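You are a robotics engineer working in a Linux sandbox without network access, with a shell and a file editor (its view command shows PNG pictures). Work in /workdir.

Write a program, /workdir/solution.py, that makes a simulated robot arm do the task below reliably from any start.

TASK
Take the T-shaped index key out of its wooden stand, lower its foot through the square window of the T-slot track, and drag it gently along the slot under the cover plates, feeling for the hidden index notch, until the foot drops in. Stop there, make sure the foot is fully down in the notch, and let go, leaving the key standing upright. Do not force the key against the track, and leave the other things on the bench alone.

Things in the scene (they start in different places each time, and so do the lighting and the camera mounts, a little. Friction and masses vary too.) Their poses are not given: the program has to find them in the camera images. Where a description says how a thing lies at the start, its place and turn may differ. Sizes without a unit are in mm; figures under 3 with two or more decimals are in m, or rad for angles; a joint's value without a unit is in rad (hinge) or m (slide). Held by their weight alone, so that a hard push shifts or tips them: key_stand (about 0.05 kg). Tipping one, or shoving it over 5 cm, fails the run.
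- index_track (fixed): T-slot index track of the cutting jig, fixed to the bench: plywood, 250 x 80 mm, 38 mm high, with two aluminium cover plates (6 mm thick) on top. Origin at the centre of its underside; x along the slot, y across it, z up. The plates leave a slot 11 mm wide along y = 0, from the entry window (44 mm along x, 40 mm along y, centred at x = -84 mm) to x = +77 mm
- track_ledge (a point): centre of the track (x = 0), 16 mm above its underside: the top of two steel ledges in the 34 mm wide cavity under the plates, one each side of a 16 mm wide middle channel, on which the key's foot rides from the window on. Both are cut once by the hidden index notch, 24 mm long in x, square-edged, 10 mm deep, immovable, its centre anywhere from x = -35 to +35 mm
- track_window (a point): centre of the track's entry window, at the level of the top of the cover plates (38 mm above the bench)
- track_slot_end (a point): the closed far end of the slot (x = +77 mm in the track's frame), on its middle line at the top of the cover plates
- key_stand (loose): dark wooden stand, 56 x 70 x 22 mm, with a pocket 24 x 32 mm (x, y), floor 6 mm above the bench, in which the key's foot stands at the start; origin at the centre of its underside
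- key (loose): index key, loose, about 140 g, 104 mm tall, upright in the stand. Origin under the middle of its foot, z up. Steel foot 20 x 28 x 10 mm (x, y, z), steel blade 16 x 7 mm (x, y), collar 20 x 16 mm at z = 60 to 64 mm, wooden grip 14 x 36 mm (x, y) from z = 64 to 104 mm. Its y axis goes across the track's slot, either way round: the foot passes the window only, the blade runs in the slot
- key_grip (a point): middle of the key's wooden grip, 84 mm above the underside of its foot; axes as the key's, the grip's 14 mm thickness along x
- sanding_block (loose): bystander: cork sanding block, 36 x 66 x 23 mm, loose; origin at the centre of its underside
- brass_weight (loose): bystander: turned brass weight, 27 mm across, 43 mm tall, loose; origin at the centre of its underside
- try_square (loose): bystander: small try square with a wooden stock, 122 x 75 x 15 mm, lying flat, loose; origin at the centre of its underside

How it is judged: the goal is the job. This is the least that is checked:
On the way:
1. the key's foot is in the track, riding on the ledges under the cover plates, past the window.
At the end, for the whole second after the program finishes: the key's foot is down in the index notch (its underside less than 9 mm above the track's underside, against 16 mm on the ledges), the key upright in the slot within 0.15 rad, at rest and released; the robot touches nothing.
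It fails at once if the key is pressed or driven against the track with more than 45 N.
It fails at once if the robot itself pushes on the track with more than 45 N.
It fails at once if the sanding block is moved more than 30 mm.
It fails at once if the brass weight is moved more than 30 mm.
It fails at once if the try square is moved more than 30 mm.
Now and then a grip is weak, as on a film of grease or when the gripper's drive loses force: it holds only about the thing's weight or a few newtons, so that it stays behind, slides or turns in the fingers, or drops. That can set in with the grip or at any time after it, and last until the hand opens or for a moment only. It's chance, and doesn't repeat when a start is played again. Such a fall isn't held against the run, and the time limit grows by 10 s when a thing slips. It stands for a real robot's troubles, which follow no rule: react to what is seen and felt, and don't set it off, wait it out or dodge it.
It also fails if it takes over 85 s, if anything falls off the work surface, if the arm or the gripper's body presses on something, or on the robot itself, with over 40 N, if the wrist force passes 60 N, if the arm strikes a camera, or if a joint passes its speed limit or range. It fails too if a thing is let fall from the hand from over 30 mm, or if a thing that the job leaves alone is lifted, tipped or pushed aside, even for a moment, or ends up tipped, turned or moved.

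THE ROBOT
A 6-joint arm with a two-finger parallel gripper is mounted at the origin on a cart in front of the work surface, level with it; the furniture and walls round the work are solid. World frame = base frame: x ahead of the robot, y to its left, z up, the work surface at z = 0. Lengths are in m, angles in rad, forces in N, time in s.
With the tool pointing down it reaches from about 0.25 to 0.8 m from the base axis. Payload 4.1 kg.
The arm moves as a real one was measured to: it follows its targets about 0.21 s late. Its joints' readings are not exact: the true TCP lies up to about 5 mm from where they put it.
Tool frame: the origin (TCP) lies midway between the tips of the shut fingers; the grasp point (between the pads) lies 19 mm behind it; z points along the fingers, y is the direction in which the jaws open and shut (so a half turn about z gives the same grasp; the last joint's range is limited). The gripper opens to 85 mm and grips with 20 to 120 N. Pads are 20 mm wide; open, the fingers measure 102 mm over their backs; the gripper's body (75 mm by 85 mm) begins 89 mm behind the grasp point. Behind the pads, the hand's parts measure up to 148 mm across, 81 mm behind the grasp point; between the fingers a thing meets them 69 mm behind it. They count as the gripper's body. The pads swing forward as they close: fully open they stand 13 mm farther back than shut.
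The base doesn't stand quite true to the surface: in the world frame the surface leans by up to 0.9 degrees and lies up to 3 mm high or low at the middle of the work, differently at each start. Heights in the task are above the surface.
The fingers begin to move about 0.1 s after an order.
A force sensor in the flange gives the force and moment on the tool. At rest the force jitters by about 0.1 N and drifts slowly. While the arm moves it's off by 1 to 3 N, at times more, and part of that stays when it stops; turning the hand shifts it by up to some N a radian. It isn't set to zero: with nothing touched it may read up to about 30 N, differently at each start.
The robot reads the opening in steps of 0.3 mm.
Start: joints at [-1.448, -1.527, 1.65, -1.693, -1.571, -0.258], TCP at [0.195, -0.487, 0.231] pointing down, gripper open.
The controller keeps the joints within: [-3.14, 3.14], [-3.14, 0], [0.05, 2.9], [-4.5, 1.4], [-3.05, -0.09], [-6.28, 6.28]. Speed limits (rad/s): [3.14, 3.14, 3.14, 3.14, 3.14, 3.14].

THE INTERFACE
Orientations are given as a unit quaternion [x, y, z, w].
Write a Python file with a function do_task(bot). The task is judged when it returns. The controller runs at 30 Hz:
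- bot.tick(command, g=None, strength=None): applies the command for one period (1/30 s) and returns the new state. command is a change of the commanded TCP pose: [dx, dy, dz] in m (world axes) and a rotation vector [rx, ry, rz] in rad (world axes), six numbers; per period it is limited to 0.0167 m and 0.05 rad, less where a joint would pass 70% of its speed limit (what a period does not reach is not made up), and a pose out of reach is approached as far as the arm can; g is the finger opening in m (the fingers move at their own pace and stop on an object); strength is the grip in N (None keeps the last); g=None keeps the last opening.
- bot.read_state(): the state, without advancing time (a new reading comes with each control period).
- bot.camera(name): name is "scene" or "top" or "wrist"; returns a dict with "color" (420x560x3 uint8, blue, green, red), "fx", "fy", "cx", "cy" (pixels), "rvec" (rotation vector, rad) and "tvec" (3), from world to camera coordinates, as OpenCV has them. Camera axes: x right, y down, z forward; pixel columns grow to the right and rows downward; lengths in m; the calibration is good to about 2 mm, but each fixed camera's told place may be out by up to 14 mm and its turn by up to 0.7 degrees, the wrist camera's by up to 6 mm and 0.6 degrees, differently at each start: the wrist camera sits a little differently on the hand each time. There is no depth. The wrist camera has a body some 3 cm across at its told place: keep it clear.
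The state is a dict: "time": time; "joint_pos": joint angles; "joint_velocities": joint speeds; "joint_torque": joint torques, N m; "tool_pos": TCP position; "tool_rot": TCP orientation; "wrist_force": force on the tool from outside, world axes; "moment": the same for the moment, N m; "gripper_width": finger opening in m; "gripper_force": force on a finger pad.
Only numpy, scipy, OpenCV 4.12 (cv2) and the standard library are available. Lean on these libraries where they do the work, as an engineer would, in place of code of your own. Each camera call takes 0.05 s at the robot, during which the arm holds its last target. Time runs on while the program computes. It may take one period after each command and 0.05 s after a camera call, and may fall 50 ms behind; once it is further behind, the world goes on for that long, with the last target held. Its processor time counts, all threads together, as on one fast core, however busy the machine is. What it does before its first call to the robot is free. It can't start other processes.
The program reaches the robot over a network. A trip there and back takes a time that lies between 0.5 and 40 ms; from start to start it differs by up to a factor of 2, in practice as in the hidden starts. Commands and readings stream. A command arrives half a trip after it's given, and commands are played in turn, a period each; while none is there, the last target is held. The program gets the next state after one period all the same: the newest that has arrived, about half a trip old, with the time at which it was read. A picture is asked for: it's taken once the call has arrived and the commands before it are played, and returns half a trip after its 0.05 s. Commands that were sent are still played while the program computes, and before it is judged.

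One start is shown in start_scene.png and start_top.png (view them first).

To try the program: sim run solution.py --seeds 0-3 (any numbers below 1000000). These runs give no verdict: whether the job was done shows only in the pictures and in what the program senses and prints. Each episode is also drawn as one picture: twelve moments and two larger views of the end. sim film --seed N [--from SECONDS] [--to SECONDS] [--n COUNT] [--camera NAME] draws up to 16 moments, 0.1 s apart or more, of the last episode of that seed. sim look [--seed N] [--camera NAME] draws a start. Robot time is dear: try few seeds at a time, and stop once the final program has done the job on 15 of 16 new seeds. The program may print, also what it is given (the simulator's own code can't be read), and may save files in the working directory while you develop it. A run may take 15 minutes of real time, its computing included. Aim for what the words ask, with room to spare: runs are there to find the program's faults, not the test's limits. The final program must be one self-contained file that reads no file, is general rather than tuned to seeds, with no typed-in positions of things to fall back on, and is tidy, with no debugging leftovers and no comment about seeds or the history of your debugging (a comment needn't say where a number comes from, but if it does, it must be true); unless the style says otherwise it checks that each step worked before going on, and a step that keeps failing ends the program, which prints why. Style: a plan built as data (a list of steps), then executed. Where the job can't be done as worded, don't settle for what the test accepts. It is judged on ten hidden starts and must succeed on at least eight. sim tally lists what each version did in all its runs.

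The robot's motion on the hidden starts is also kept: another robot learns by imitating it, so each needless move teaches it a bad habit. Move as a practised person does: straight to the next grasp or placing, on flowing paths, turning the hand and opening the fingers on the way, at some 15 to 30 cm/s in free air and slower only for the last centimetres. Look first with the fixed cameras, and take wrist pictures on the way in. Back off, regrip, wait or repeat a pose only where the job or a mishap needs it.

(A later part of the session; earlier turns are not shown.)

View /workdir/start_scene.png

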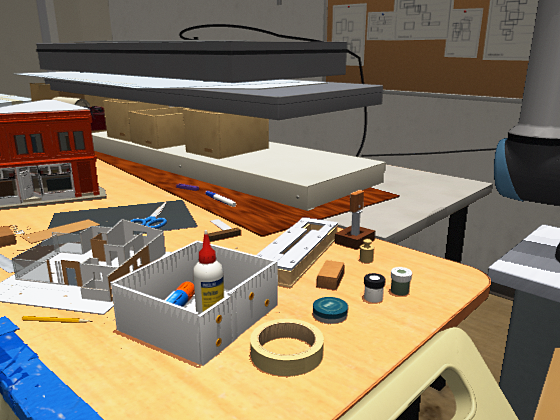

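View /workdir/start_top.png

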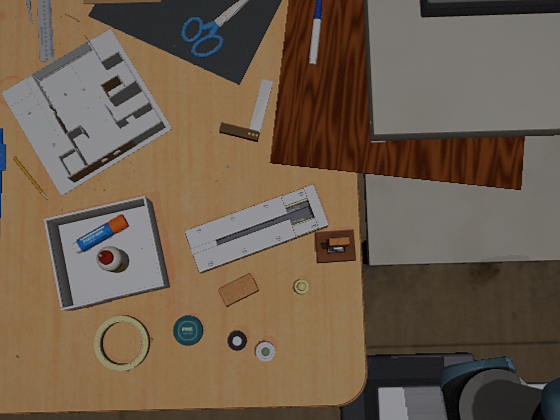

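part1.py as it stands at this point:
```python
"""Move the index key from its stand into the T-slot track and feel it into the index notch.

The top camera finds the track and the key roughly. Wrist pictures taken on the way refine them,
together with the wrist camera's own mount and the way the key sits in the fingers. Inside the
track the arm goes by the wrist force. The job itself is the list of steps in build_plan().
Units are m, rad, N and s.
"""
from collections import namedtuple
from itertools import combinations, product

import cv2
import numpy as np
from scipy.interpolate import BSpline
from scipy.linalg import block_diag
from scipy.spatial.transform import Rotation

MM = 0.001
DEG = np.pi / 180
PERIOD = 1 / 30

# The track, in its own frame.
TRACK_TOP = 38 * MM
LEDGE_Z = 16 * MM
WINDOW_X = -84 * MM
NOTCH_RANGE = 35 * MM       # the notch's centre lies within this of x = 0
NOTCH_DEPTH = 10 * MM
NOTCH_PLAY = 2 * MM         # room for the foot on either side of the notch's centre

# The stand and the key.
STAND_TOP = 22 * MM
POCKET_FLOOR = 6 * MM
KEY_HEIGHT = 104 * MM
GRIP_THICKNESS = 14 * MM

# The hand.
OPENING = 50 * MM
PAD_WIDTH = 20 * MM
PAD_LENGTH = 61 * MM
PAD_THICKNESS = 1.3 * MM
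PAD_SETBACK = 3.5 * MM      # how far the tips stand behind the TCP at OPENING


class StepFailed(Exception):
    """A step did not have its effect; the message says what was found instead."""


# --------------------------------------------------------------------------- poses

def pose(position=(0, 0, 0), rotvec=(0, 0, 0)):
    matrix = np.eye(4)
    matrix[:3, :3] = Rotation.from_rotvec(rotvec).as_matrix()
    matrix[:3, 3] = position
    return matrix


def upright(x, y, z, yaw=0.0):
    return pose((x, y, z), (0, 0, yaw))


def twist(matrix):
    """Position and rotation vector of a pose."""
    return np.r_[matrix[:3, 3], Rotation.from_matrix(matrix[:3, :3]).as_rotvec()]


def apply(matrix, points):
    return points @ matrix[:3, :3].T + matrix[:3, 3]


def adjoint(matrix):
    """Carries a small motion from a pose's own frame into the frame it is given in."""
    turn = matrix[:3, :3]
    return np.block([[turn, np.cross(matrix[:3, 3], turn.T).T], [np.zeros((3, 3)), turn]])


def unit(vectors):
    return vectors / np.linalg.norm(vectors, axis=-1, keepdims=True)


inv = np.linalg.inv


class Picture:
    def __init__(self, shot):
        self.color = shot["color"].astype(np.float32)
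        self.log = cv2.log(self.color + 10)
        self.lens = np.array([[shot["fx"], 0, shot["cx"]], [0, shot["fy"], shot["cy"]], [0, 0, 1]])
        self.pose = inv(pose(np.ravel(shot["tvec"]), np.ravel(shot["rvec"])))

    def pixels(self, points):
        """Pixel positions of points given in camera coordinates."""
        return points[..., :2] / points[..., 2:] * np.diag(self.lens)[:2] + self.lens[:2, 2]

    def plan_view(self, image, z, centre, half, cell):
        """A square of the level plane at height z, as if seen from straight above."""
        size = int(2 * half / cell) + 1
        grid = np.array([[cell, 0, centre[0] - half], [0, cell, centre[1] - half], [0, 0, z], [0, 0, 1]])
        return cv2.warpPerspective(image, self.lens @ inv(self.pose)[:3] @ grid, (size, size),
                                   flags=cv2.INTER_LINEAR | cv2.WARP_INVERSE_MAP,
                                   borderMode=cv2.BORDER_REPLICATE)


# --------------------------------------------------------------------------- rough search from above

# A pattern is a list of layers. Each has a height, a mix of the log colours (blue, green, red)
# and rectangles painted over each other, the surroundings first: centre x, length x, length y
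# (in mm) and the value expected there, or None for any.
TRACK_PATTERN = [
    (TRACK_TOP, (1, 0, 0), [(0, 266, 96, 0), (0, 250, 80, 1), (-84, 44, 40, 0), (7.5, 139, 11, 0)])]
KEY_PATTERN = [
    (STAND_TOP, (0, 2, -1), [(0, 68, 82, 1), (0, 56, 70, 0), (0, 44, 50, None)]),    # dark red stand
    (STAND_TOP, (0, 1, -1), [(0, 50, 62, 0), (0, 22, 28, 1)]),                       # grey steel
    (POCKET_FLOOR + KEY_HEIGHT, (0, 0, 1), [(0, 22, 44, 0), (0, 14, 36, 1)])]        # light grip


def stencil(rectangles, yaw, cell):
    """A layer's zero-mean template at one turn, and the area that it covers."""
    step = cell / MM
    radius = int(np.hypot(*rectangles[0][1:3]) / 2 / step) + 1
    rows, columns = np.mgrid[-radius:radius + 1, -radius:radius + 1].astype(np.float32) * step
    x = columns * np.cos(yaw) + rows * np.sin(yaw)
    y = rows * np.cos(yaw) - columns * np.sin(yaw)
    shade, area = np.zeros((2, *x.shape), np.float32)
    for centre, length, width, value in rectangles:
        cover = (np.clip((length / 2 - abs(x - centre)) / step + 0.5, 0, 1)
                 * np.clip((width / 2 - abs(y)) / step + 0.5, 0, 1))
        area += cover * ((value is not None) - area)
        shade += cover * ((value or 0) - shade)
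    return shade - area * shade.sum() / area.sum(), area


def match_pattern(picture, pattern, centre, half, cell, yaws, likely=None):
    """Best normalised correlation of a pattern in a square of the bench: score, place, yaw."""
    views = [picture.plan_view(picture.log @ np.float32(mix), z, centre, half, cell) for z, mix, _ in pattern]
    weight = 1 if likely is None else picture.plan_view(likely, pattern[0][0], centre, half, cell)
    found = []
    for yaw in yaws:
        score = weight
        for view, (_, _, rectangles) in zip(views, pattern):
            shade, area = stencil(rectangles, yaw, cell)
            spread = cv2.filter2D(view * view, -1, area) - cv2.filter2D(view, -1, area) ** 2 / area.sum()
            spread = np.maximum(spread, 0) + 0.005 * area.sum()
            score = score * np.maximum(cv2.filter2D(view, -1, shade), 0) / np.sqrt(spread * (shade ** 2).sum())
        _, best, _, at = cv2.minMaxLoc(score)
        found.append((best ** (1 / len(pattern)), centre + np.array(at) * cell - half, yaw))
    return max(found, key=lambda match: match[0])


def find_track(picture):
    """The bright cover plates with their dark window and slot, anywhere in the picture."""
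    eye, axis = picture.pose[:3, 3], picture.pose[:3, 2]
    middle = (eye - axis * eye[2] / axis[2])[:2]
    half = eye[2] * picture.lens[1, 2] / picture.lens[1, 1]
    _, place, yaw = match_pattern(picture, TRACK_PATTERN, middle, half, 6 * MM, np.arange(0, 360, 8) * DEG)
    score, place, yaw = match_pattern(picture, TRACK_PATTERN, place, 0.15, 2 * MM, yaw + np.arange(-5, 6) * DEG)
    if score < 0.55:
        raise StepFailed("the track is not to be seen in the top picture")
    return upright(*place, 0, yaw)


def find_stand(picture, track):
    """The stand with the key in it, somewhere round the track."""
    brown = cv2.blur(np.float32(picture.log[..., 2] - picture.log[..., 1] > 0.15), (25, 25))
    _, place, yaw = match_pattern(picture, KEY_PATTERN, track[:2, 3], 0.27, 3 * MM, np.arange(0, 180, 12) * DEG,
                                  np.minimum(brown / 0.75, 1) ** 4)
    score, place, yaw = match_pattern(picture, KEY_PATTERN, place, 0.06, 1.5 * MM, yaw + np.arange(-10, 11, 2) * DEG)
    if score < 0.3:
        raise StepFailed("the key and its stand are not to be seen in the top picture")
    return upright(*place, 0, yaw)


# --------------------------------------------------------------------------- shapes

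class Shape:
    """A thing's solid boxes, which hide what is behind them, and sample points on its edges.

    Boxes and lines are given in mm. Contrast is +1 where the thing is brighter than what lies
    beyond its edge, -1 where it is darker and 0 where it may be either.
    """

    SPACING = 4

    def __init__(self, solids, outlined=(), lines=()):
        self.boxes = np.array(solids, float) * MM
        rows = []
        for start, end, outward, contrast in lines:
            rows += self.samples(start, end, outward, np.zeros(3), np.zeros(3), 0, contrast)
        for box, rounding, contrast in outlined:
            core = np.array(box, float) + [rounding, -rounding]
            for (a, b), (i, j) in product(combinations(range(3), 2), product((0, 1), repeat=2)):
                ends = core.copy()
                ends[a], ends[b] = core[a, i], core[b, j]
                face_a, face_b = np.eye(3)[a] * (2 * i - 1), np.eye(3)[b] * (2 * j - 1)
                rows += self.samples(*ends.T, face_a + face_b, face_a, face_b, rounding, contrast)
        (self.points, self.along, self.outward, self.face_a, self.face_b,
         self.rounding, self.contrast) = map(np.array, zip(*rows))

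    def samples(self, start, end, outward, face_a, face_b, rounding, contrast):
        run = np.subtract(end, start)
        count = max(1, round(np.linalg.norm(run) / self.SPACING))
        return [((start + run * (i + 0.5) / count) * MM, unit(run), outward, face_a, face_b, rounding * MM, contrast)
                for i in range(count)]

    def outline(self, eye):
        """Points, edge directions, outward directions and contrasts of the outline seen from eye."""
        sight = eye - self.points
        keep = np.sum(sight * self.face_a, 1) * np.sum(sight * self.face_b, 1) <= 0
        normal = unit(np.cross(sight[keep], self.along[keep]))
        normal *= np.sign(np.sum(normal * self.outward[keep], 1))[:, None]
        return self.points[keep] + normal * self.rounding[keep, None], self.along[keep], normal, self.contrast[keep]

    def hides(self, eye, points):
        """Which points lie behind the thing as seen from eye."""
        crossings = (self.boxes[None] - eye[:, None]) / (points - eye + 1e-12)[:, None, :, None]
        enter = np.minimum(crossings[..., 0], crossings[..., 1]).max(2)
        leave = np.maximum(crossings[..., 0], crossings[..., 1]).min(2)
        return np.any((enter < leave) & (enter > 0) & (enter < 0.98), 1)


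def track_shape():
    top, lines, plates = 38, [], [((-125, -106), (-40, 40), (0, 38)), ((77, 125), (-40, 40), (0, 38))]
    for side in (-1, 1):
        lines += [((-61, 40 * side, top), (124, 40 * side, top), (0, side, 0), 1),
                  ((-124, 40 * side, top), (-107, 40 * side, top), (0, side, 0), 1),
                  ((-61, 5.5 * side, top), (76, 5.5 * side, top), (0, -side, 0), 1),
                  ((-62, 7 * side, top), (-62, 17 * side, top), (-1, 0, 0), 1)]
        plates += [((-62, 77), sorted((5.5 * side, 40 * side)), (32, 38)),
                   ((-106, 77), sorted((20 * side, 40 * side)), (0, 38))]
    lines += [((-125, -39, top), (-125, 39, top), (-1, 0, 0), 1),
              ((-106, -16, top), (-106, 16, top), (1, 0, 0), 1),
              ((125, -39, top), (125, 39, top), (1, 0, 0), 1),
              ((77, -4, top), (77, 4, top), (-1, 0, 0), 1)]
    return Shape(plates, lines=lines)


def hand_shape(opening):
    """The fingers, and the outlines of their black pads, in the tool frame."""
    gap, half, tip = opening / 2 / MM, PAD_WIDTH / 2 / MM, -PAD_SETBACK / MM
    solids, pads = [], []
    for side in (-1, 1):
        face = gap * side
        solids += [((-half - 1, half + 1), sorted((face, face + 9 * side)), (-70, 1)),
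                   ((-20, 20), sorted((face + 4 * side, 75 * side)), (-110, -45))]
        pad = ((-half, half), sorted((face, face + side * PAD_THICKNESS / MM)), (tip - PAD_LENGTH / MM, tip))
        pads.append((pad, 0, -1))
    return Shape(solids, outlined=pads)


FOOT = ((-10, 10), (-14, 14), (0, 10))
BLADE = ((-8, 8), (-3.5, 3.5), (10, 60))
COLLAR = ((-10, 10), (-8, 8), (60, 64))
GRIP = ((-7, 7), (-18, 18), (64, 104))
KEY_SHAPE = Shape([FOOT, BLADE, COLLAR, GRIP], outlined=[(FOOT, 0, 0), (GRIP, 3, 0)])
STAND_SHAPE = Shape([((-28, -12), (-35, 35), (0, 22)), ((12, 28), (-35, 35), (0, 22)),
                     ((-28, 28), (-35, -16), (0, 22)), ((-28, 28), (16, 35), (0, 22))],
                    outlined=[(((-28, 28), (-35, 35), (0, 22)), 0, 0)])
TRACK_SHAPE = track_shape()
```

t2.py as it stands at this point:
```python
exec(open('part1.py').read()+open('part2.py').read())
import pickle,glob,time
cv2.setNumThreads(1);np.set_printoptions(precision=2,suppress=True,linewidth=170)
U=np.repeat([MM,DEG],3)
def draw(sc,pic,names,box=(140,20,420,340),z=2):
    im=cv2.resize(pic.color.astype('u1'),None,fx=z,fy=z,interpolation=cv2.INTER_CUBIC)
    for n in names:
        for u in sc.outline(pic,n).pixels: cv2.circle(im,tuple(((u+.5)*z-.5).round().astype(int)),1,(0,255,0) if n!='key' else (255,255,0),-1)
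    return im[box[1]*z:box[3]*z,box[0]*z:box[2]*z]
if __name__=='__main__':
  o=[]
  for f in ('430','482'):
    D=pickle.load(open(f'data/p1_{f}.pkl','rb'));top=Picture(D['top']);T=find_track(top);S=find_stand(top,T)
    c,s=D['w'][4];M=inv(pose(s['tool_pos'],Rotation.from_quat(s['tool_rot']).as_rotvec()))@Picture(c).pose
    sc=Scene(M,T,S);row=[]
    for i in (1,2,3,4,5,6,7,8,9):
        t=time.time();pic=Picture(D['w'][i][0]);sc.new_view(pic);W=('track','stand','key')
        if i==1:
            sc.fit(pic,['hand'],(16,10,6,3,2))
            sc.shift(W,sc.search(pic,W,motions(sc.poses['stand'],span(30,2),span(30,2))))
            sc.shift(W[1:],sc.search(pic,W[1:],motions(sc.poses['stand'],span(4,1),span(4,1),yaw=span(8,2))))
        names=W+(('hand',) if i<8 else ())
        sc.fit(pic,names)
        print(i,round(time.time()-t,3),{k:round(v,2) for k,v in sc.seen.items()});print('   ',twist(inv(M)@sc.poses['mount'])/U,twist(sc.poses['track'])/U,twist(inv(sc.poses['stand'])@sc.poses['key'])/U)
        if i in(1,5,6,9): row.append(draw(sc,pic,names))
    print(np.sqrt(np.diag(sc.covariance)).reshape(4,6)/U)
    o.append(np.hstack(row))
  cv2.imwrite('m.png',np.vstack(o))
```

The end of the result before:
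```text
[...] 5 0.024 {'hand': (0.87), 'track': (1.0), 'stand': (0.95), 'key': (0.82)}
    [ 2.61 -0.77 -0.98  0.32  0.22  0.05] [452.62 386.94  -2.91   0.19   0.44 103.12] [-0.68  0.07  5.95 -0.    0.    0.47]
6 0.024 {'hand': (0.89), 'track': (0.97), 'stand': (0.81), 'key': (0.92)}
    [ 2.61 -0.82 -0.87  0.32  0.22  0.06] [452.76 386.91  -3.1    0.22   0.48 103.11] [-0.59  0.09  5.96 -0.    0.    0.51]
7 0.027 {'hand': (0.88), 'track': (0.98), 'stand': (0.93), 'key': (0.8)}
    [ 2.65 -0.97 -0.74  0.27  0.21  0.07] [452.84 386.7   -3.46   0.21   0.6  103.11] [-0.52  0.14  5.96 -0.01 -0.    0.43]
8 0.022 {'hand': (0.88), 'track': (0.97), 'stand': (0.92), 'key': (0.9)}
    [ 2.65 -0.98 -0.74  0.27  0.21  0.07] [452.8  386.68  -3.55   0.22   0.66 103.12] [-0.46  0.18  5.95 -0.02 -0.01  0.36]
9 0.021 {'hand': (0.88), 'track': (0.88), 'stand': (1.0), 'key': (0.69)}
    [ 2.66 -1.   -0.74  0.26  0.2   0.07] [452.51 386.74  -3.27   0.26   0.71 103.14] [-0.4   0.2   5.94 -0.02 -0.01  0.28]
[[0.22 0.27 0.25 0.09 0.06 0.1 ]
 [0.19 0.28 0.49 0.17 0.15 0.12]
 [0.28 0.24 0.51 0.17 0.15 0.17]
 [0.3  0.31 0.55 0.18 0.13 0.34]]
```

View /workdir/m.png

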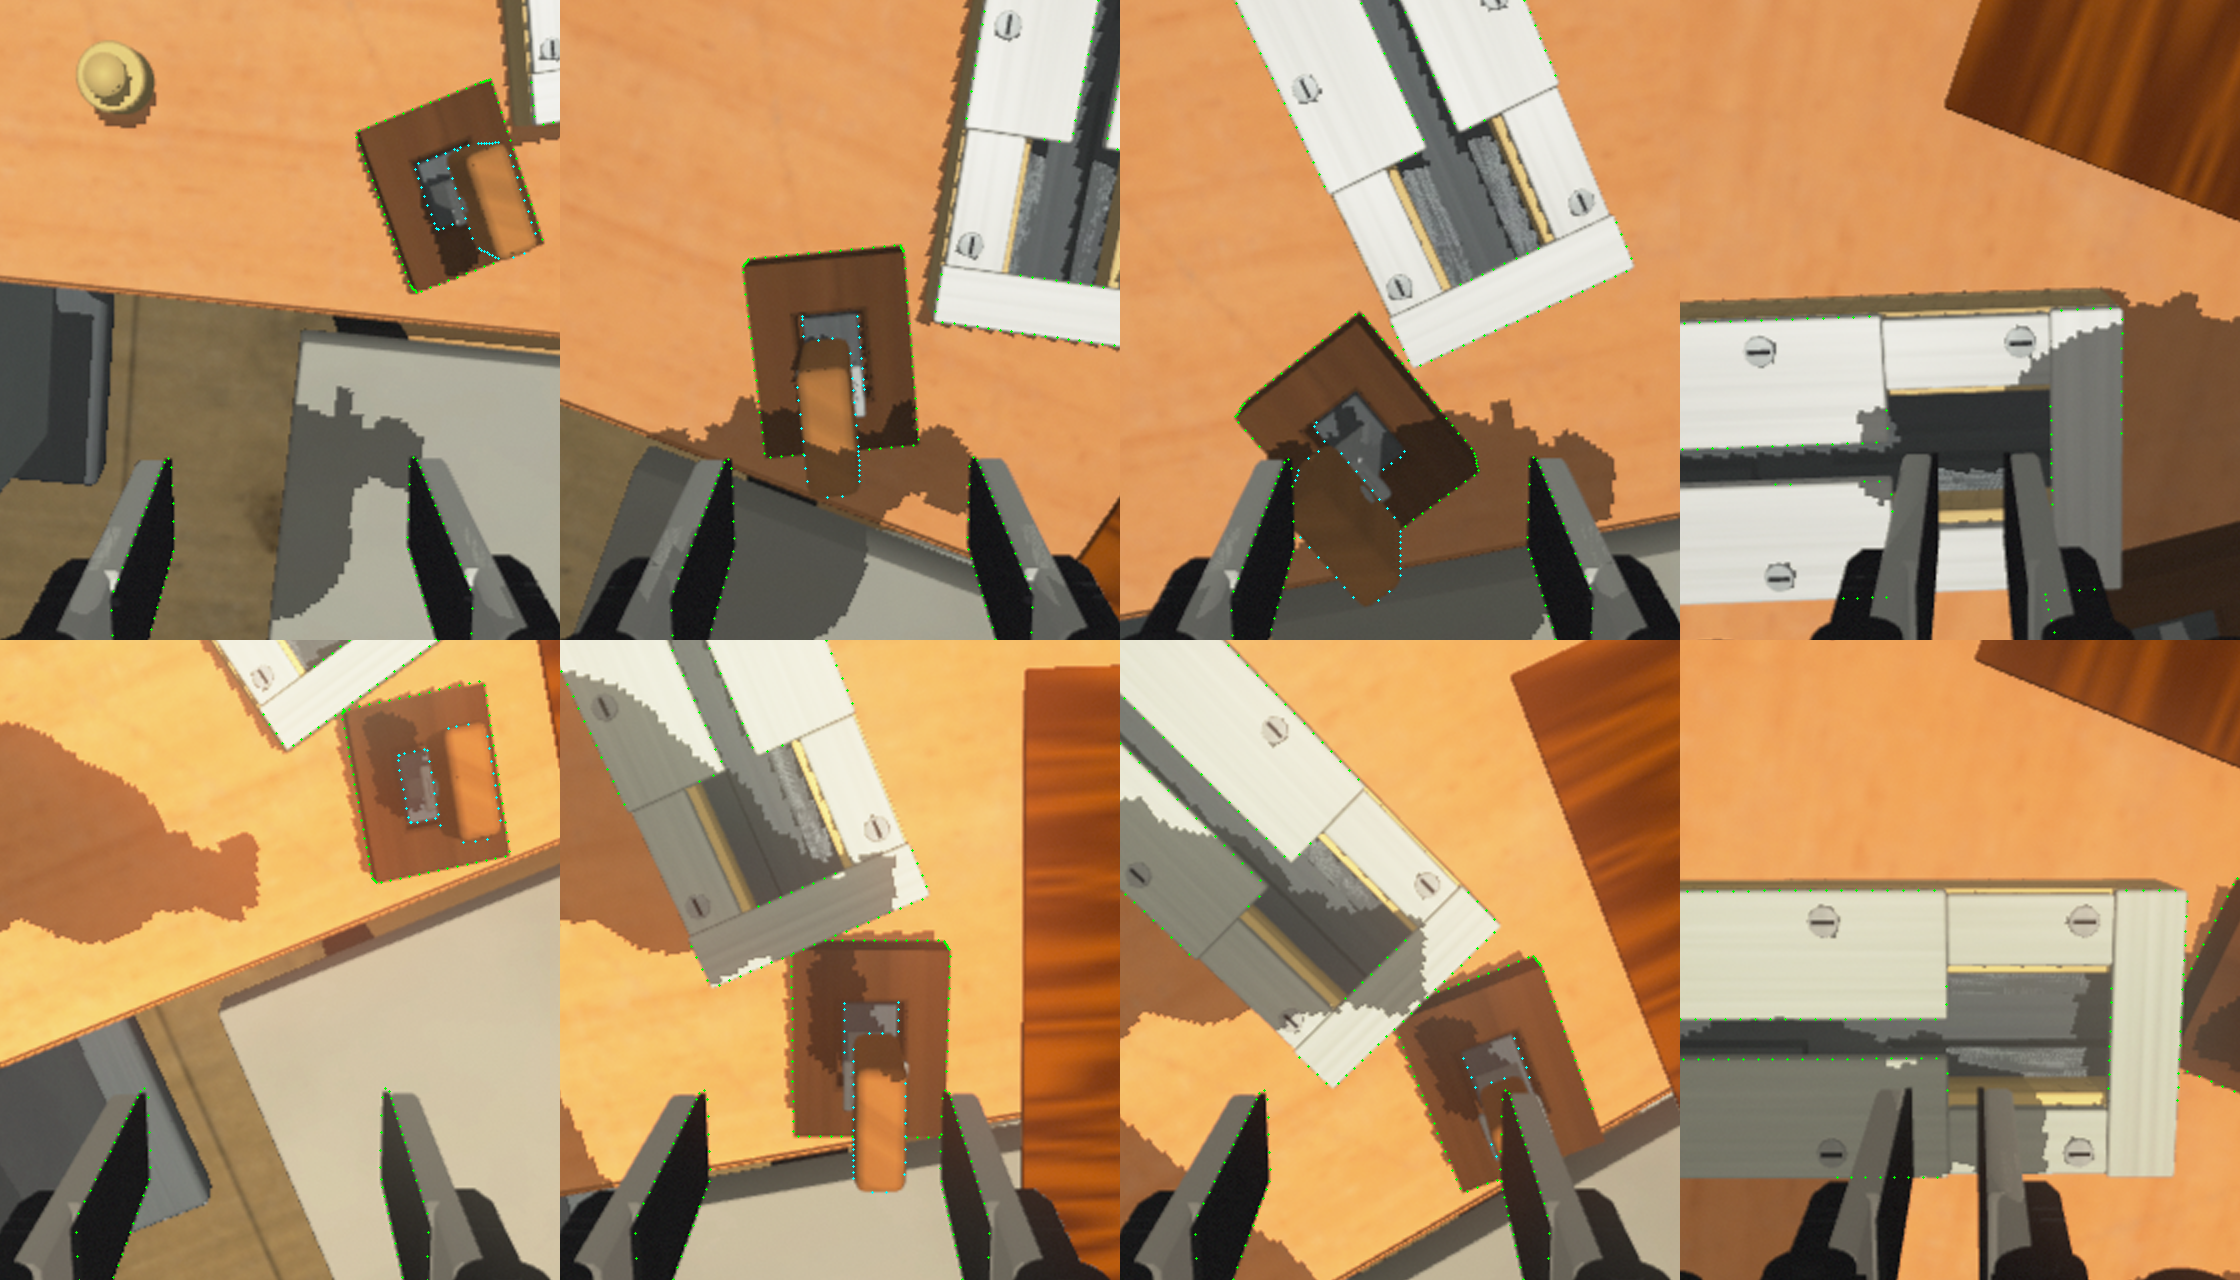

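```bash
cd /workdir; cat > part3.py <<'E'


# --------------------------------------------------------------------------- arm

FACE_DOWN = pose(rotvec=(np.pi, 0, 0))


def to_vector(tool, near_yaw=0.0):
    """A tool pose as position, two tilts and a yaw; the yaw lies within half a turn of near_yaw."""
    angles = Rotation.from_matrix((tool @ FACE_DOWN)[:3, :3]).as_euler("zyx")
    yaw = near_yaw + (angles[0] - near_yaw + np.pi) % (2 * np.pi) - np.pi
    return np.r_[tool[:3, 3], angles[2], angles[1], yaw]


def to_pose(vector):
    return pose(vector[:3], Rotation.from_euler("zyx", vector[:2:-1]).as_rotvec()) @ FACE_DOWN


class Arm:
    """Keeps the commanded tool pose and moves it along smooth paths."""

    ACCELERATION = 0.5
    TURN_RADIUS = 0.13      # a turn of the hand counts as travel at this radius

    def __init__(self, bot):
        self.bot = bot
        self.state = bot.read_state()
        self.target = self.tool
        self.forces = deque([self.state["wrist_force"]], maxlen=6)
        self.zero = np.zeros(3)
        self.fingers = (None, None)

    @property
    def tool(self):
        return pose(self.state["tool_pos"], Rotation.from_quat(self.state["tool_rot"]).as_rotvec())

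    @property
    def width(self):
        return self.state["gripper_width"]

    @property
    def force(self):
        return self.forces[-1] - self.zero

    def tare(self):
        self.zero = np.mean(self.forces, 0)

    def send(self, target=None):
        """One control period toward a tool pose, or at the last one."""
        target = self.target if target is None else target
        shift = target[:3, 3] - self.target[:3, 3]
        turn = Rotation.from_matrix(target[:3, :3] @ self.target[:3, :3].T).as_rotvec()
        share = 1 / max(1, np.linalg.norm(shift) / 0.016, np.linalg.norm(turn) / 0.048)
        self.state = self.bot.tick(np.r_[shift, turn] * share, *self.fingers)
        self.forces.append(self.state["wrist_force"])
        position = self.target[:3, 3] + shift * share
        self.target = pose(rotvec=turn * share) @ self.target
        self.target[:3, 3] = position

    def control_points(self, start, route):
        points = [start]
        for tool in route:
            points.append(to_vector(tool, points[-1][5]))
        return np.array(points)

    def glide(self, route, speed, start_speed=0.0, end_speed=0.0):
        """Flow along a spline past the poses that route() lists, ending at the last.

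        The route is asked for again each period and the path eases over to it, so the goal can be
        corrected under way. Speed is a function of the distances gone and left. Yields them both
        after each period.
        """
        start = to_vector(self.target)
        points = self.control_points(start, route())
        degree = min(2, len(points) - 1)
        knots = np.r_[[0] * degree, np.linspace(0, 1, len(points) - degree + 1), [1] * degree]
        grid = np.linspace(0, 1, 400)
        path = BSpline(knots, points, degree)(grid) * np.repeat([1, self.TURN_RADIUS], 3)
        lengths = np.r_[0, np.cumsum(np.linalg.norm(np.diff(path, axis=0), axis=1))]
        gone, left, pace = 0.0, lengths[-1], start_speed
        while left > 0:
            braking = np.sqrt(end_speed ** 2 + 1.6 * self.ACCELERATION * left)
            pace = min(speed(gone, left), pace + self.ACCELERATION * PERIOD, braking)
            gone = min(gone + pace * PERIOD, lengths[-1])
            left = lengths[-1] - gone
            points += 0.3 * (self.control_points(start, route()) - points)
            self.send(to_pose(BSpline(knots, points, degree)(np.interp(gone, lengths, grid))))
            yield gone, left
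E
sed -i 's/from collections import namedtuple/from collections import deque, namedtuple/' part1.py
cat > rec.py <<'E'


import pickle as _pk, time as _tm
_do = do_task
class _Rec:
    def __init__(s, bot): s.bot=bot; s.log=[]; s.pics=[]; s.notes=[]
    def read_state(s): return s.bot.read_state()
    def tick(s,c,g=None,strength=None):
        st=s.bot.tick(c,g,strength); s.log.append((np.array(c),g,st)); return st
    def camera(s,n):
        c=s.bot.camera(n); s.pics.append((n,len(s.log),c)); return c
def do_task(bot):
    np.set_printoptions(precision=2,suppress=True,linewidth=170)
    r=_Rec(bot); s0=bot.read_state()
    try: _do(r)
    finally:
        name='data/r_%d_%d.pkl'%(abs(s0['wrist_force'][0])*10,_tm.time()%100000)
        _pk.dump(dict(log=r.log,pics=r.pics,s0=s0,notes=r.notes),open(name,'wb')); print(name)
E
cat > exp1.py <<'E'
U=np.repeat([MM,DEG],3)
def do_task(bot):
    arm=Arm(bot);top=Picture(bot.camera('top'));M=inv(arm.tool)@Picture(bot.camera('wrist')).pose
    T=find_track(top);S=find_stand(top,T)
    if (inv(S)@T)[1,3]<0: S=S@upright(0,0,0,np.pi)
    sc=Scene(M,T,S);W=('track','stand','key')
    G=upright(0,0,.067,np.pi/2)@FACE_DOWN
    a=to_vector(arm.target)
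    def route():
        g=sc.poses['key']@G;v=to_vector(g,1.5)
        bow=np.r_[v[:2]*.7,.24,0,0,v[5]-.3]
        return [to_pose((a+bow)/2),to_pose(bow),upright(0,0,.14)@g,upright(0,0,.05)@g,g]
    def look(names,first=False):
        pic=Picture(bot.camera('wrist'));sc.new_view(pic)
        if first:
            sc.fit(pic,['hand'],(16,10,6,3))
            sc.shift(W,sc.search(pic,W,motions(sc.poses['stand'],span(30,2),span(30,2))))
            sc.shift(W[1:],sc.search(pic,W[1:],motions(sc.poses['stand'],span(4,1),span(4,1),yaw=span(8,2))))
        sc.fit(pic,names);bot.notes.append((len(bot.pics)-1,dict(sc.poses),sc.held,sc.tool))
        print(round(arm.state['time'],2),{k:round(float(v),2) for k,v in sc.seen.items()},twist(sc.poses['track'])/U,twist(inv(G)@inv(sc.poses['key']))/U if sc.held else twist(sc.poses['key'])/U)
    arm.fingers=(OPENING,40);marks=[.13,.06]
    for gone,left in arm.glide(route,lambda g,l:min(.3,.04+1.2*l)):
        if marks and left<marks[0]: look(W+('hand',),len(marks)==2);marks.pop(0)
    for i in range(4): arm.send()
    look(W)
    arm.fingers=(0,60)
    for i in range(20): arm.send()
    print(arm.width,arm.state['gripper_force'],twist(inv(M)@sc.poses['mount'])/U)
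    sc.shapes['hand']=hand_shape(.014)
    sc.place_key(inv(G),True,spread(.3,1.5,1.5,1,.2,.5))
    look(W)
    here=arm.target
    k=sc.poses['track']@upright(WINDOW_X,0,0);flip=np.pi*((inv(k)@here@inv(G))[0,0]<0)
    at=lambda x,y,z: sc.poses['track']@upright(x,y,z,flip)@inv(sc.poses['key'])
    marks=[.03]
    for gone,left in arm.glide(lambda:[upright(0,0,.025)@here,upright(0,0,.06)@here,at(WINDOW_X,0,.066),at(WINDOW_X,0,.045)],lambda g,l:.15):
        if marks and gone>marks[0]: look(('track','key'));marks.pop(0)
    for i in range(5): arm.send()
    look(('track','key'))
    for _ in arm.glide(lambda:[at(WINDOW_X,0,.020)],lambda g,l:.03): pass
    look(('track','key'))
    arm.tare();z=.020
    while arm.force[2]<6 and z>.010:
        z-=.003*PERIOD;arm.send(at(WINDOW_X,0,z))
    for i in range(15): arm.send()
    print('touch',z,arm.force);look(('track','key'))
    x=WINDOW_X;R=sc.poses['track'][:3,:3];bot.notes.append(('drag',len(bot.log),sc.poses['track'],arm.zero,sc.poses['key']))
    while x<.04:
        f=arm.force@R
        if abs(f[0])>12 or abs(f[1])>12: print('stop',x,f);break
        x+=.01*PERIOD;z+=np.clip((f[2]-7)*.0001,-.003,.01)*PERIOD;arm.send(at(x,0,z))
    for i in range(15): arm.send()
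    look(('track','key'))
E
cat part1.py part2.py part3.py exp1.py rec.py > dev.py; sim run dev.py --seeds 2
```

```text
seed 2: ran (22.2 s, 0.38 s of it while the program computed)
  peaks (forces smoothed over 0.04 s; joint_speed as a share of its limit): {'wrist_N': 17.14, 'joint_speed': 0.31}
  printed:
    3.86 {'hand': 0.99, 'track': 1.0, 'stand': 1.0, 'key': 0.62} [423.67 379.21  -6.38   0.04  -0.02  75.8 ] [474.47 252.17  -0.5    0.03   0.02 -10.09]
    4.37 {'hand': 1.0, 'track': 1.0, 'stand': 0.99, 'key': 0.87} [422.52 378.61  -6.73   0.09  -0.02  75.78] [473.3  251.45  -0.93   0.06   0.06  -9.84]
    5.44 {'hand': 1.0, 'track': 0.97, 'stand': 0.97, 'key': 0.69} [422.43 378.67  -6.08   0.12  -0.08  75.75] [472.97 251.42  -0.35   0.12   0.05 -10.43]
    0.012596 30.05059227347374 [-1.2  -3.85 -0.81 -0.05 -0.21 -0.18]
    6.18 {'hand': 1.0, 'track': 0.99, 'stand': 1.0, 'key': 0.87} [422.43 378.7   -5.89   0.15  -0.13  75.75] [ 0.59 -0.27 -0.12 -0.16 -0.22 -0.01]
    6.63 {'hand': 1.0, 'track': 1.0, 'stand': 1.0, 'key': 0.9} [422.41 378.65  -5.69   0.17  -0.16  75.75] [ 0.55 -0.28 -0.34 -0.2  -0.33 -0.03]
    8.58 {'hand': 1.0, 'track': 1.0, 'stand': 1.0, 'key': 0.66} [423.13 378.78  -5.5    0.21  -0.24  75.7 ] [ 0.47 -0.29 -0.39 -0.2  -0.42 -0.03]
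    9.53 {'hand': 1.0, 'track': 0.99, 'stand': 1.0, 'key': 0.69} [423.21 378.74  -5.5    0.2   -0.23  75.69] [ 0.45 -0.29 -0.4  -0.2  -0.42 -0.01]
    touch 0.01350000000000004 [-1.44 -1.82 12.87]
    12.28 {'hand': 1.0, 'track': 0.95, 'stand': 1.0, 'key': 0.65} [423.04 378.69  -5.52   0.18  -0.22  75.71] [ 0.49 -0.27 -0.41 -0.19 -0.35 -0.05]
    stop -0.0043333333333331545 [-12.03   0.21   1.22]
    20.82 {'hand': 1.0, 'track': 0.97, 'stand': 1.0, 'key': 0.56} [423.17 378.51  -6.09   0.15  -0.21  75.65] [ 0.49 -0.28 -0.41 -0.2  -0.35 -0.06]
    data/r_5_18622.pkl
seed 2 drawn, picture: /workdir/pics/film_5_2.png
1 run
```

```bash
cd /workdir; python3 -c "import matplotlib; print(matplotlib.__version__)"; cat > t5.py <<'E'
exec(open('t2.py').read().split("if __name__")[0])
import sys
D=pickle.load(open(sys.argv[1],'rb'))
_,i0,T,zero,K=[n for n in D['notes'] if n[0]=='drag'][0]
cmd=D['s0']['tool_pos']+np.cumsum([l[0][:3] for l in D['log']],0)
n=len(cmd)
for i in list(range(i0-60,i0,3))+list(range(i0,n-50,10))+list(range(n-50,n)):
    s=D['log'][i][2];print(round(s['time'],2),apply(inv(T),cmd[i])/MM,apply(inv(T),s['tool_pos'])/MM,(s['wrist_force']-zero)@T[:3,:3],round(s['gripper_width']/MM,1),round(s['gripper_force'],1))
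o=[]
for nt in D['notes']:
    if nt[0]=='drag':continue
    j,P,held,tool=nt;pic=Picture(D['pics'][j][2]);sc=Scene(P['mount'],P['track'],P['stand']);sc.poses=P;sc.held=held;sc.tool=tool
    if held: sc.shapes['hand']=hand_shape(.014)
    o.append(draw(sc,pic,('track','key'),(210,170,350,380),3))
cv2.imwrite('m.png',np.vstack([np.hstack(o[1:5]),np.hstack(o[5:9])]))
E
python3 t5.py data/r_5_18622.pkl
```

View /workdir/m.png

```text
10.31 [-84.22   0.31  85.29] [-84.28   0.4   85.85] [-0.03 -0.33 -0.8 ] 12.9 26.6
10.41 [-84.22   0.31  84.99] [-84.28   0.4   85.55] [ 0.01 -0.11 -0.51] 12.9 26.6
10.51 [-84.22   0.31  84.69] [-84.28   0.41  85.24] [-0.09 -0.15 -0.71] 12.9 26.6
10.61 [-84.22   0.31  84.39] [-84.29   0.41  84.94] [-0.37 -0.19 -0.83] 12.9 26.6
10.71 [-84.22   0.32  84.09] [-84.28   0.41  84.64] [ 0.32 -0.64 -0.74] 12.9 26.6
10.81 [-84.22   0.32  83.79] [-84.28   0.4   84.34] [ 0.19 -0.4  -0.59] 12.9 26.6
10.91 [-84.22   0.32  83.49] [-84.28   0.4   84.04] [-0.49 -0.51 -0.73] 12.9 26.6
11.01 [-84.22   0.32  83.19] [-84.28   0.41  83.74] [-0.59 -0.59 -0.46] 12.9 26.6
11.11 [-84.22   0.32  82.89] [-84.28   0.41  83.44] [-0.28 -0.46 -0.31] 12.9 26.6
11.21 [-84.22   0.32  82.59] [-84.28   0.41  83.14] [-0.47 -0.66 -0.2 ] 12.9 26.6
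11.31 [-84.22   0.32  82.29] [-84.22   0.25  83.02] [-0.84 -0.5   3.76] 12.9 26.7
11.41 [-84.22   0.32  81.99] [-84.19   0.2   82.82] [-0.98 -0.14  4.18] 12.9 26.4
11.51 [-84.22   0.32  81.69] [-84.2    0.18  82.53] [-1.15 -0.22  3.98] 12.9 26.1
11.61 [-84.22   0.32  81.39] [-84.2    0.18  82.23] [-0.76  0.06  3.73] 12.9 25.9
11.71 [-84.22   0.32  81.09] [-84.2    0.18  81.93] [-1.16 -0.43  3.83] 12.9 25.8
11.81 [-84.22   0.32  80.89] [-84.14   0.1   81.76] [-1.56  0.01  7.86] 12.9 28.1
11.91 [-84.22   0.32  80.89] [-84.04  -0.01  81.69] [-1.44  0.57 10.48] 12.9 27.5
12.01 [-84.22   0.32  80.89] [-84.01  -0.08  81.64] [-1.9   0.71 12.28] 13.1 26.9
12.11 [-84.22   0.32  80.89] [-83.98  -0.11  81.63] [-1.79  0.77 12.34] 13.1 26.7
12.21 [-84.22   0.32  80.89] [-83.98  -0.13  81.63] [-1.89  0.72 12.57] 13.1 26.6
12.38 [-83.93   0.49  80.93] [-83.97  -0.13  81.63] [-2.09  0.88 12.83] 13.1 26.6
12.72 [-80.6    0.49  81.09] [-82.58  -0.07  81.66] [-2.49 -0.65 10.7 ] 13.1 25.7
13.05 [-77.27   0.49  81.19] [-79.4    0.04  81.68] [-1.56 -0.48  8.76] 13.1 25.2
13.38 [-73.93   0.49  81.24] [-76.08   0.09  81.71] [-2.32 -0.03  8.2 ] 13.1 24.8
13.72 [-70.6    0.49  81.27] [-72.75   0.11  81.73] [-1.64 -0.48  7.5 ] 12.9 26.5
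14.05 [-67.27   0.49  81.28] [-69.42   0.12  81.74] [-1.2  -0.61  7.12] 12.9 26.6
14.38 [-63.93   0.49  81.29] [-66.09   0.12  81.75] [-1.23 -0.45  7.48] 12.9 26.6
14.72 [-60.6    0.49  81.3 ] [-62.75   0.13  81.76] [-1.04 -0.89  7.12] 12.9 26.6
15.05 [-57.27   0.49  81.31] [-59.42   0.13  81.77] [-0.87  0.14  7.55] 12.9 26.6
15.38 [-53.93   0.49  81.33] [-56.09   0.14  81.77] [-0.77 -0.03  7.64] 12.9 26.6
15.72 [-50.6    0.49  81.36] [-52.75   0.15  81.79] [-1.39 -0.13  7.56] 12.9 26.6
16.05 [-47.27   0.49  81.38] [-49.43   0.17  81.8 ] [-1.05  0.54  7.95] 12.9 26.6
16.38 [-43.93   0.49  81.4 ] [-46.1    0.17  81.81] [-1.42 -0.1   6.99] 12.9 26.6
16.72 [-40.6    0.49  81.39] [-42.76   0.18  81.82] [-1.49 -0.39  6.66] 12.9 26.6
17.05 [-37.27   0.49  81.38] [-39.43   0.17  81.82] [-1.76 -0.15  6.45] 12.9 26.6
17.38 [-33.93   0.49  81.36] [-36.09   0.16  81.82] [-1.29  0.41  6.74] 12.9 26.6
17.72 [-30.6    0.49  81.35] [-32.76   0.16  81.81] [-1.64 -0.3   6.8 ] 12.9 26.7
18.05 [-27.27   0.49  81.35] [-29.42   0.16  81.82] [-1.6  -0.43  7.55] 12.9 26.7
18.38 [-23.93   0.49  81.38] [-26.09   0.16  81.82] [-0.89 -0.37  7.97] 12.9 26.6
18.72 [-20.6    0.49  81.38] [-22.77   0.18  81.82] [-1.14 -0.09  6.86] 12.9 26.5
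19.05 [-17.27   0.49  81.37] [-19.44   0.2   81.8 ] [-0.95  0.41  6.29] 12.9 26.4
19.18 [-15.93   0.49  81.36] [-18.12   0.22  81.76] [-0.55  0.37  5.63] 12.9 26.2
19.22 [-15.6    0.49  81.36] [-17.79   0.22  81.76] [-0.77  0.19  5.67] 12.9 26.3
19.25 [-15.27   0.49  81.36] [-17.46   0.23  81.74] [-0.68  0.22  5.58] 12.9 26.4
19.28 [-14.93   0.49  81.35] [-17.13   0.25  81.72] [-0.48  0.16  5.03] 12.9 26.4
19.32 [-14.6    0.49  81.34] [-16.8    0.28  81.68] [-0.16 -0.25  4.15] 12.9 26.3
19.35 [-14.27   0.49  81.33] [-16.49   0.38  81.56] [ 0.03 -0.1  -0.51] 12.9 25.6
19.38 [-13.93   0.49  81.31] [-16.22   0.5   81.39] [ 0.29 -0.49 -1.43] 12.9 27.9
19.42 [-13.6    0.49  81.28] [-15.93   0.57  81.28] [ 0.04 -0.22 -1.04] 12.9 27.6
19.45 [-13.27   0.49  81.25] [-15.6    0.58  81.24] [ 0.49 -0.46 -0.82] 12.9 27.6
19.48 [-12.93   0.49  81.23] [-15.26   0.58  81.23] [ 0.5  -0.23 -1.04] 12.9 27.6
19.52 [-12.6    0.49  81.2 ] [-14.93   0.57  81.21] [ 0.29 -0.39 -0.72] 12.9 27.6
19.55 [-12.27   0.49  81.18] [-14.59   0.57  81.19] [ 0.19  0.04 -0.87] 12.9 27.6
19.58 [-11.93   0.49  81.15] [-14.25   0.57  81.17] [ 0.2   0.52 -0.67] 12.9 27.6
19.62 [-11.6    0.49  81.12] [-13.93   0.57  81.15] [-0.08  0.68 -0.47] 12.9 27.6
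19.65 [-11.27   0.49  81.1 ] [-13.59   0.57  81.13] [ 0.21  0.22 -0.63] 12.9 27.6
19.68 [-10.93   0.49  81.07] [-13.25   0.58  81.1 ] [-0.12  0.3  -0.65] 12.9 27.6
19.72 [-10.6    0.49  81.05] [-12.92   0.57  81.08] [-0.43 -0.07 -0.44] 12.9 27.6
19.75 [-10.27   0.49  81.02] [-12.59   0.57  81.06] [-0.09 -0.02 -0.58] 12.9 27.6
19.78 [-9.93  0.49 81.  ] [-12.29   0.57  81.02] [-0.78 -0.12 -0.29] 12.9 27.7
19.82 [-9.6   0.49 80.97] [-12.01   0.57  80.98] [-1.31 -0.21 -0.38] 12.9 27.6
19.85 [-9.27  0.49 80.95] [-11.77   0.56  80.93] [-2.47  0.08 -0.34] 12.9 27.5
19.88 [-8.93  0.49 80.93] [-11.54   0.56  80.87] [-3.15  0.26 -0.02] 12.9 27.2
19.92 [-8.6   0.49 80.9 ] [-11.32   0.56  80.8 ] [-3.93  0.07 -0.19] 12.9 26.9
19.95 [-8.27  0.49 80.88] [-11.12   0.55  80.74] [-4.72 -0.49 -0.18] 12.9 26.7
19.98 [-7.93  0.49 80.85] [-10.89   0.54  80.67] [-5.71 -0.14 -0.05] 12.9 26.4
20.02 [-7.6   0.49 80.83] [-10.68   0.53  80.61] [-6.86 -0.08  0.26] 12.9 26.2
20.05 [-7.27  0.49 80.81] [-10.46   0.53  80.54] [-7.82 -0.09  0.28] 12.9 26.2
20.08 [-6.93  0.49 80.79] [-10.22   0.53  80.49] [-8.48  0.06  0.24] 12.9 26.5
20.12 [-6.6   0.49 80.76] [-9.98  0.52 80.43] [-8.98 -0.03  0.59] 12.9 27.1
20.15 [-6.27  0.49 80.74] [-9.71  0.51 80.38] [-9.68 -0.01  0.31] 12.9 27.8
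20.18 [-5.93  0.49 80.72] [-9.46  0.5  80.34] [-10.     0.55   0.65] 12.9 28.6
20.22 [-5.6   0.49 80.7 ] [-9.19  0.5  80.29] [-10.52   0.37   0.6 ] 12.9 29.5
20.25 [-5.27  0.49 80.68] [-8.92  0.48 80.25] [-10.94  -0.01   0.72] 12.9 30.4
20.28 [-4.93  0.49 80.66] [-8.65  0.48 80.21] [-11.72   0.26   0.52] 12.9 31.4
20.32 [-4.6   0.49 80.63] [-8.37  0.48 80.16] [-12.03   0.21   1.22] 12.9 32.4
20.35 [-4.6   0.49 80.63] [-8.1   0.47 80.12] [-12.88   0.07   0.99] 12.9 33.4
20.38 [-4.6   0.49 80.63] [-7.82  0.46 80.08] [-12.27   0.13   0.67] 13.1 30.2
20.42 [-4.6   0.49 80.63] [-7.35  0.47 80.1 ] [-11.02   0.29   0.98] 13.7 27.1
20.45 [-4.6   0.49 80.63] [-7.04  0.47 80.1 ] [-11.36  -0.02   1.09] 13.7 27.7
20.48 [-4.6   0.49 80.63] [-6.78  0.47 80.09] [-10.55  -0.25   1.03] 13.9 26.7
20.52 [-4.6   0.49 80.63] [-6.59  0.47 80.08] [-11.14  -0.01   0.93] 13.9 26.6
20.55 [-4.6   0.49 80.63] [-6.45  0.47 80.07] [-11.11  -0.32   0.79] 13.9 26.8
20.58 [-4.6   0.49 80.63] [-6.34  0.47 80.07] [-10.85  -0.26   0.73] 13.9 26.4
20.62 [-4.6   0.49 80.63] [-6.25  0.47 80.06] [-10.94  -0.25   0.92] 13.9 26.7
20.65 [-4.6   0.49 80.63] [-6.19  0.47 80.06] [-10.93  -0.15   0.95] 13.9 26.6
20.68 [-4.6   0.49 80.63] [-6.15  0.47 80.06] [-10.78  -0.32   0.77] 13.9 26.5
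20.72 [-4.6   0.49 80.63] [-6.12  0.47 80.06] [-10.88  -0.32   0.97] 13.9 26.6
20.75 [-4.6   0.49 80.63] [-6.1   0.47 80.06] [-10.89  -0.09   1.  ] 13.9 26.6
20.78 [-4.6   0.49 80.63] [-6.08  0.47 80.05] [-11.04  -0.17   0.86] 14.2 26.6
20.82 [-4.6   0.49 80.63] [-6.06  0.47 80.06] [-10.83  -0.08   0.84] 14.2 26.6
Traceback (most recent call last):
  File "<string>", line 1, in <module>
    import matplotlib; print(matplotlib.__version__)
    ^^^^^^^^^^^^^^^^^
ModuleNotFoundError: No module named 'matplotlib'
```

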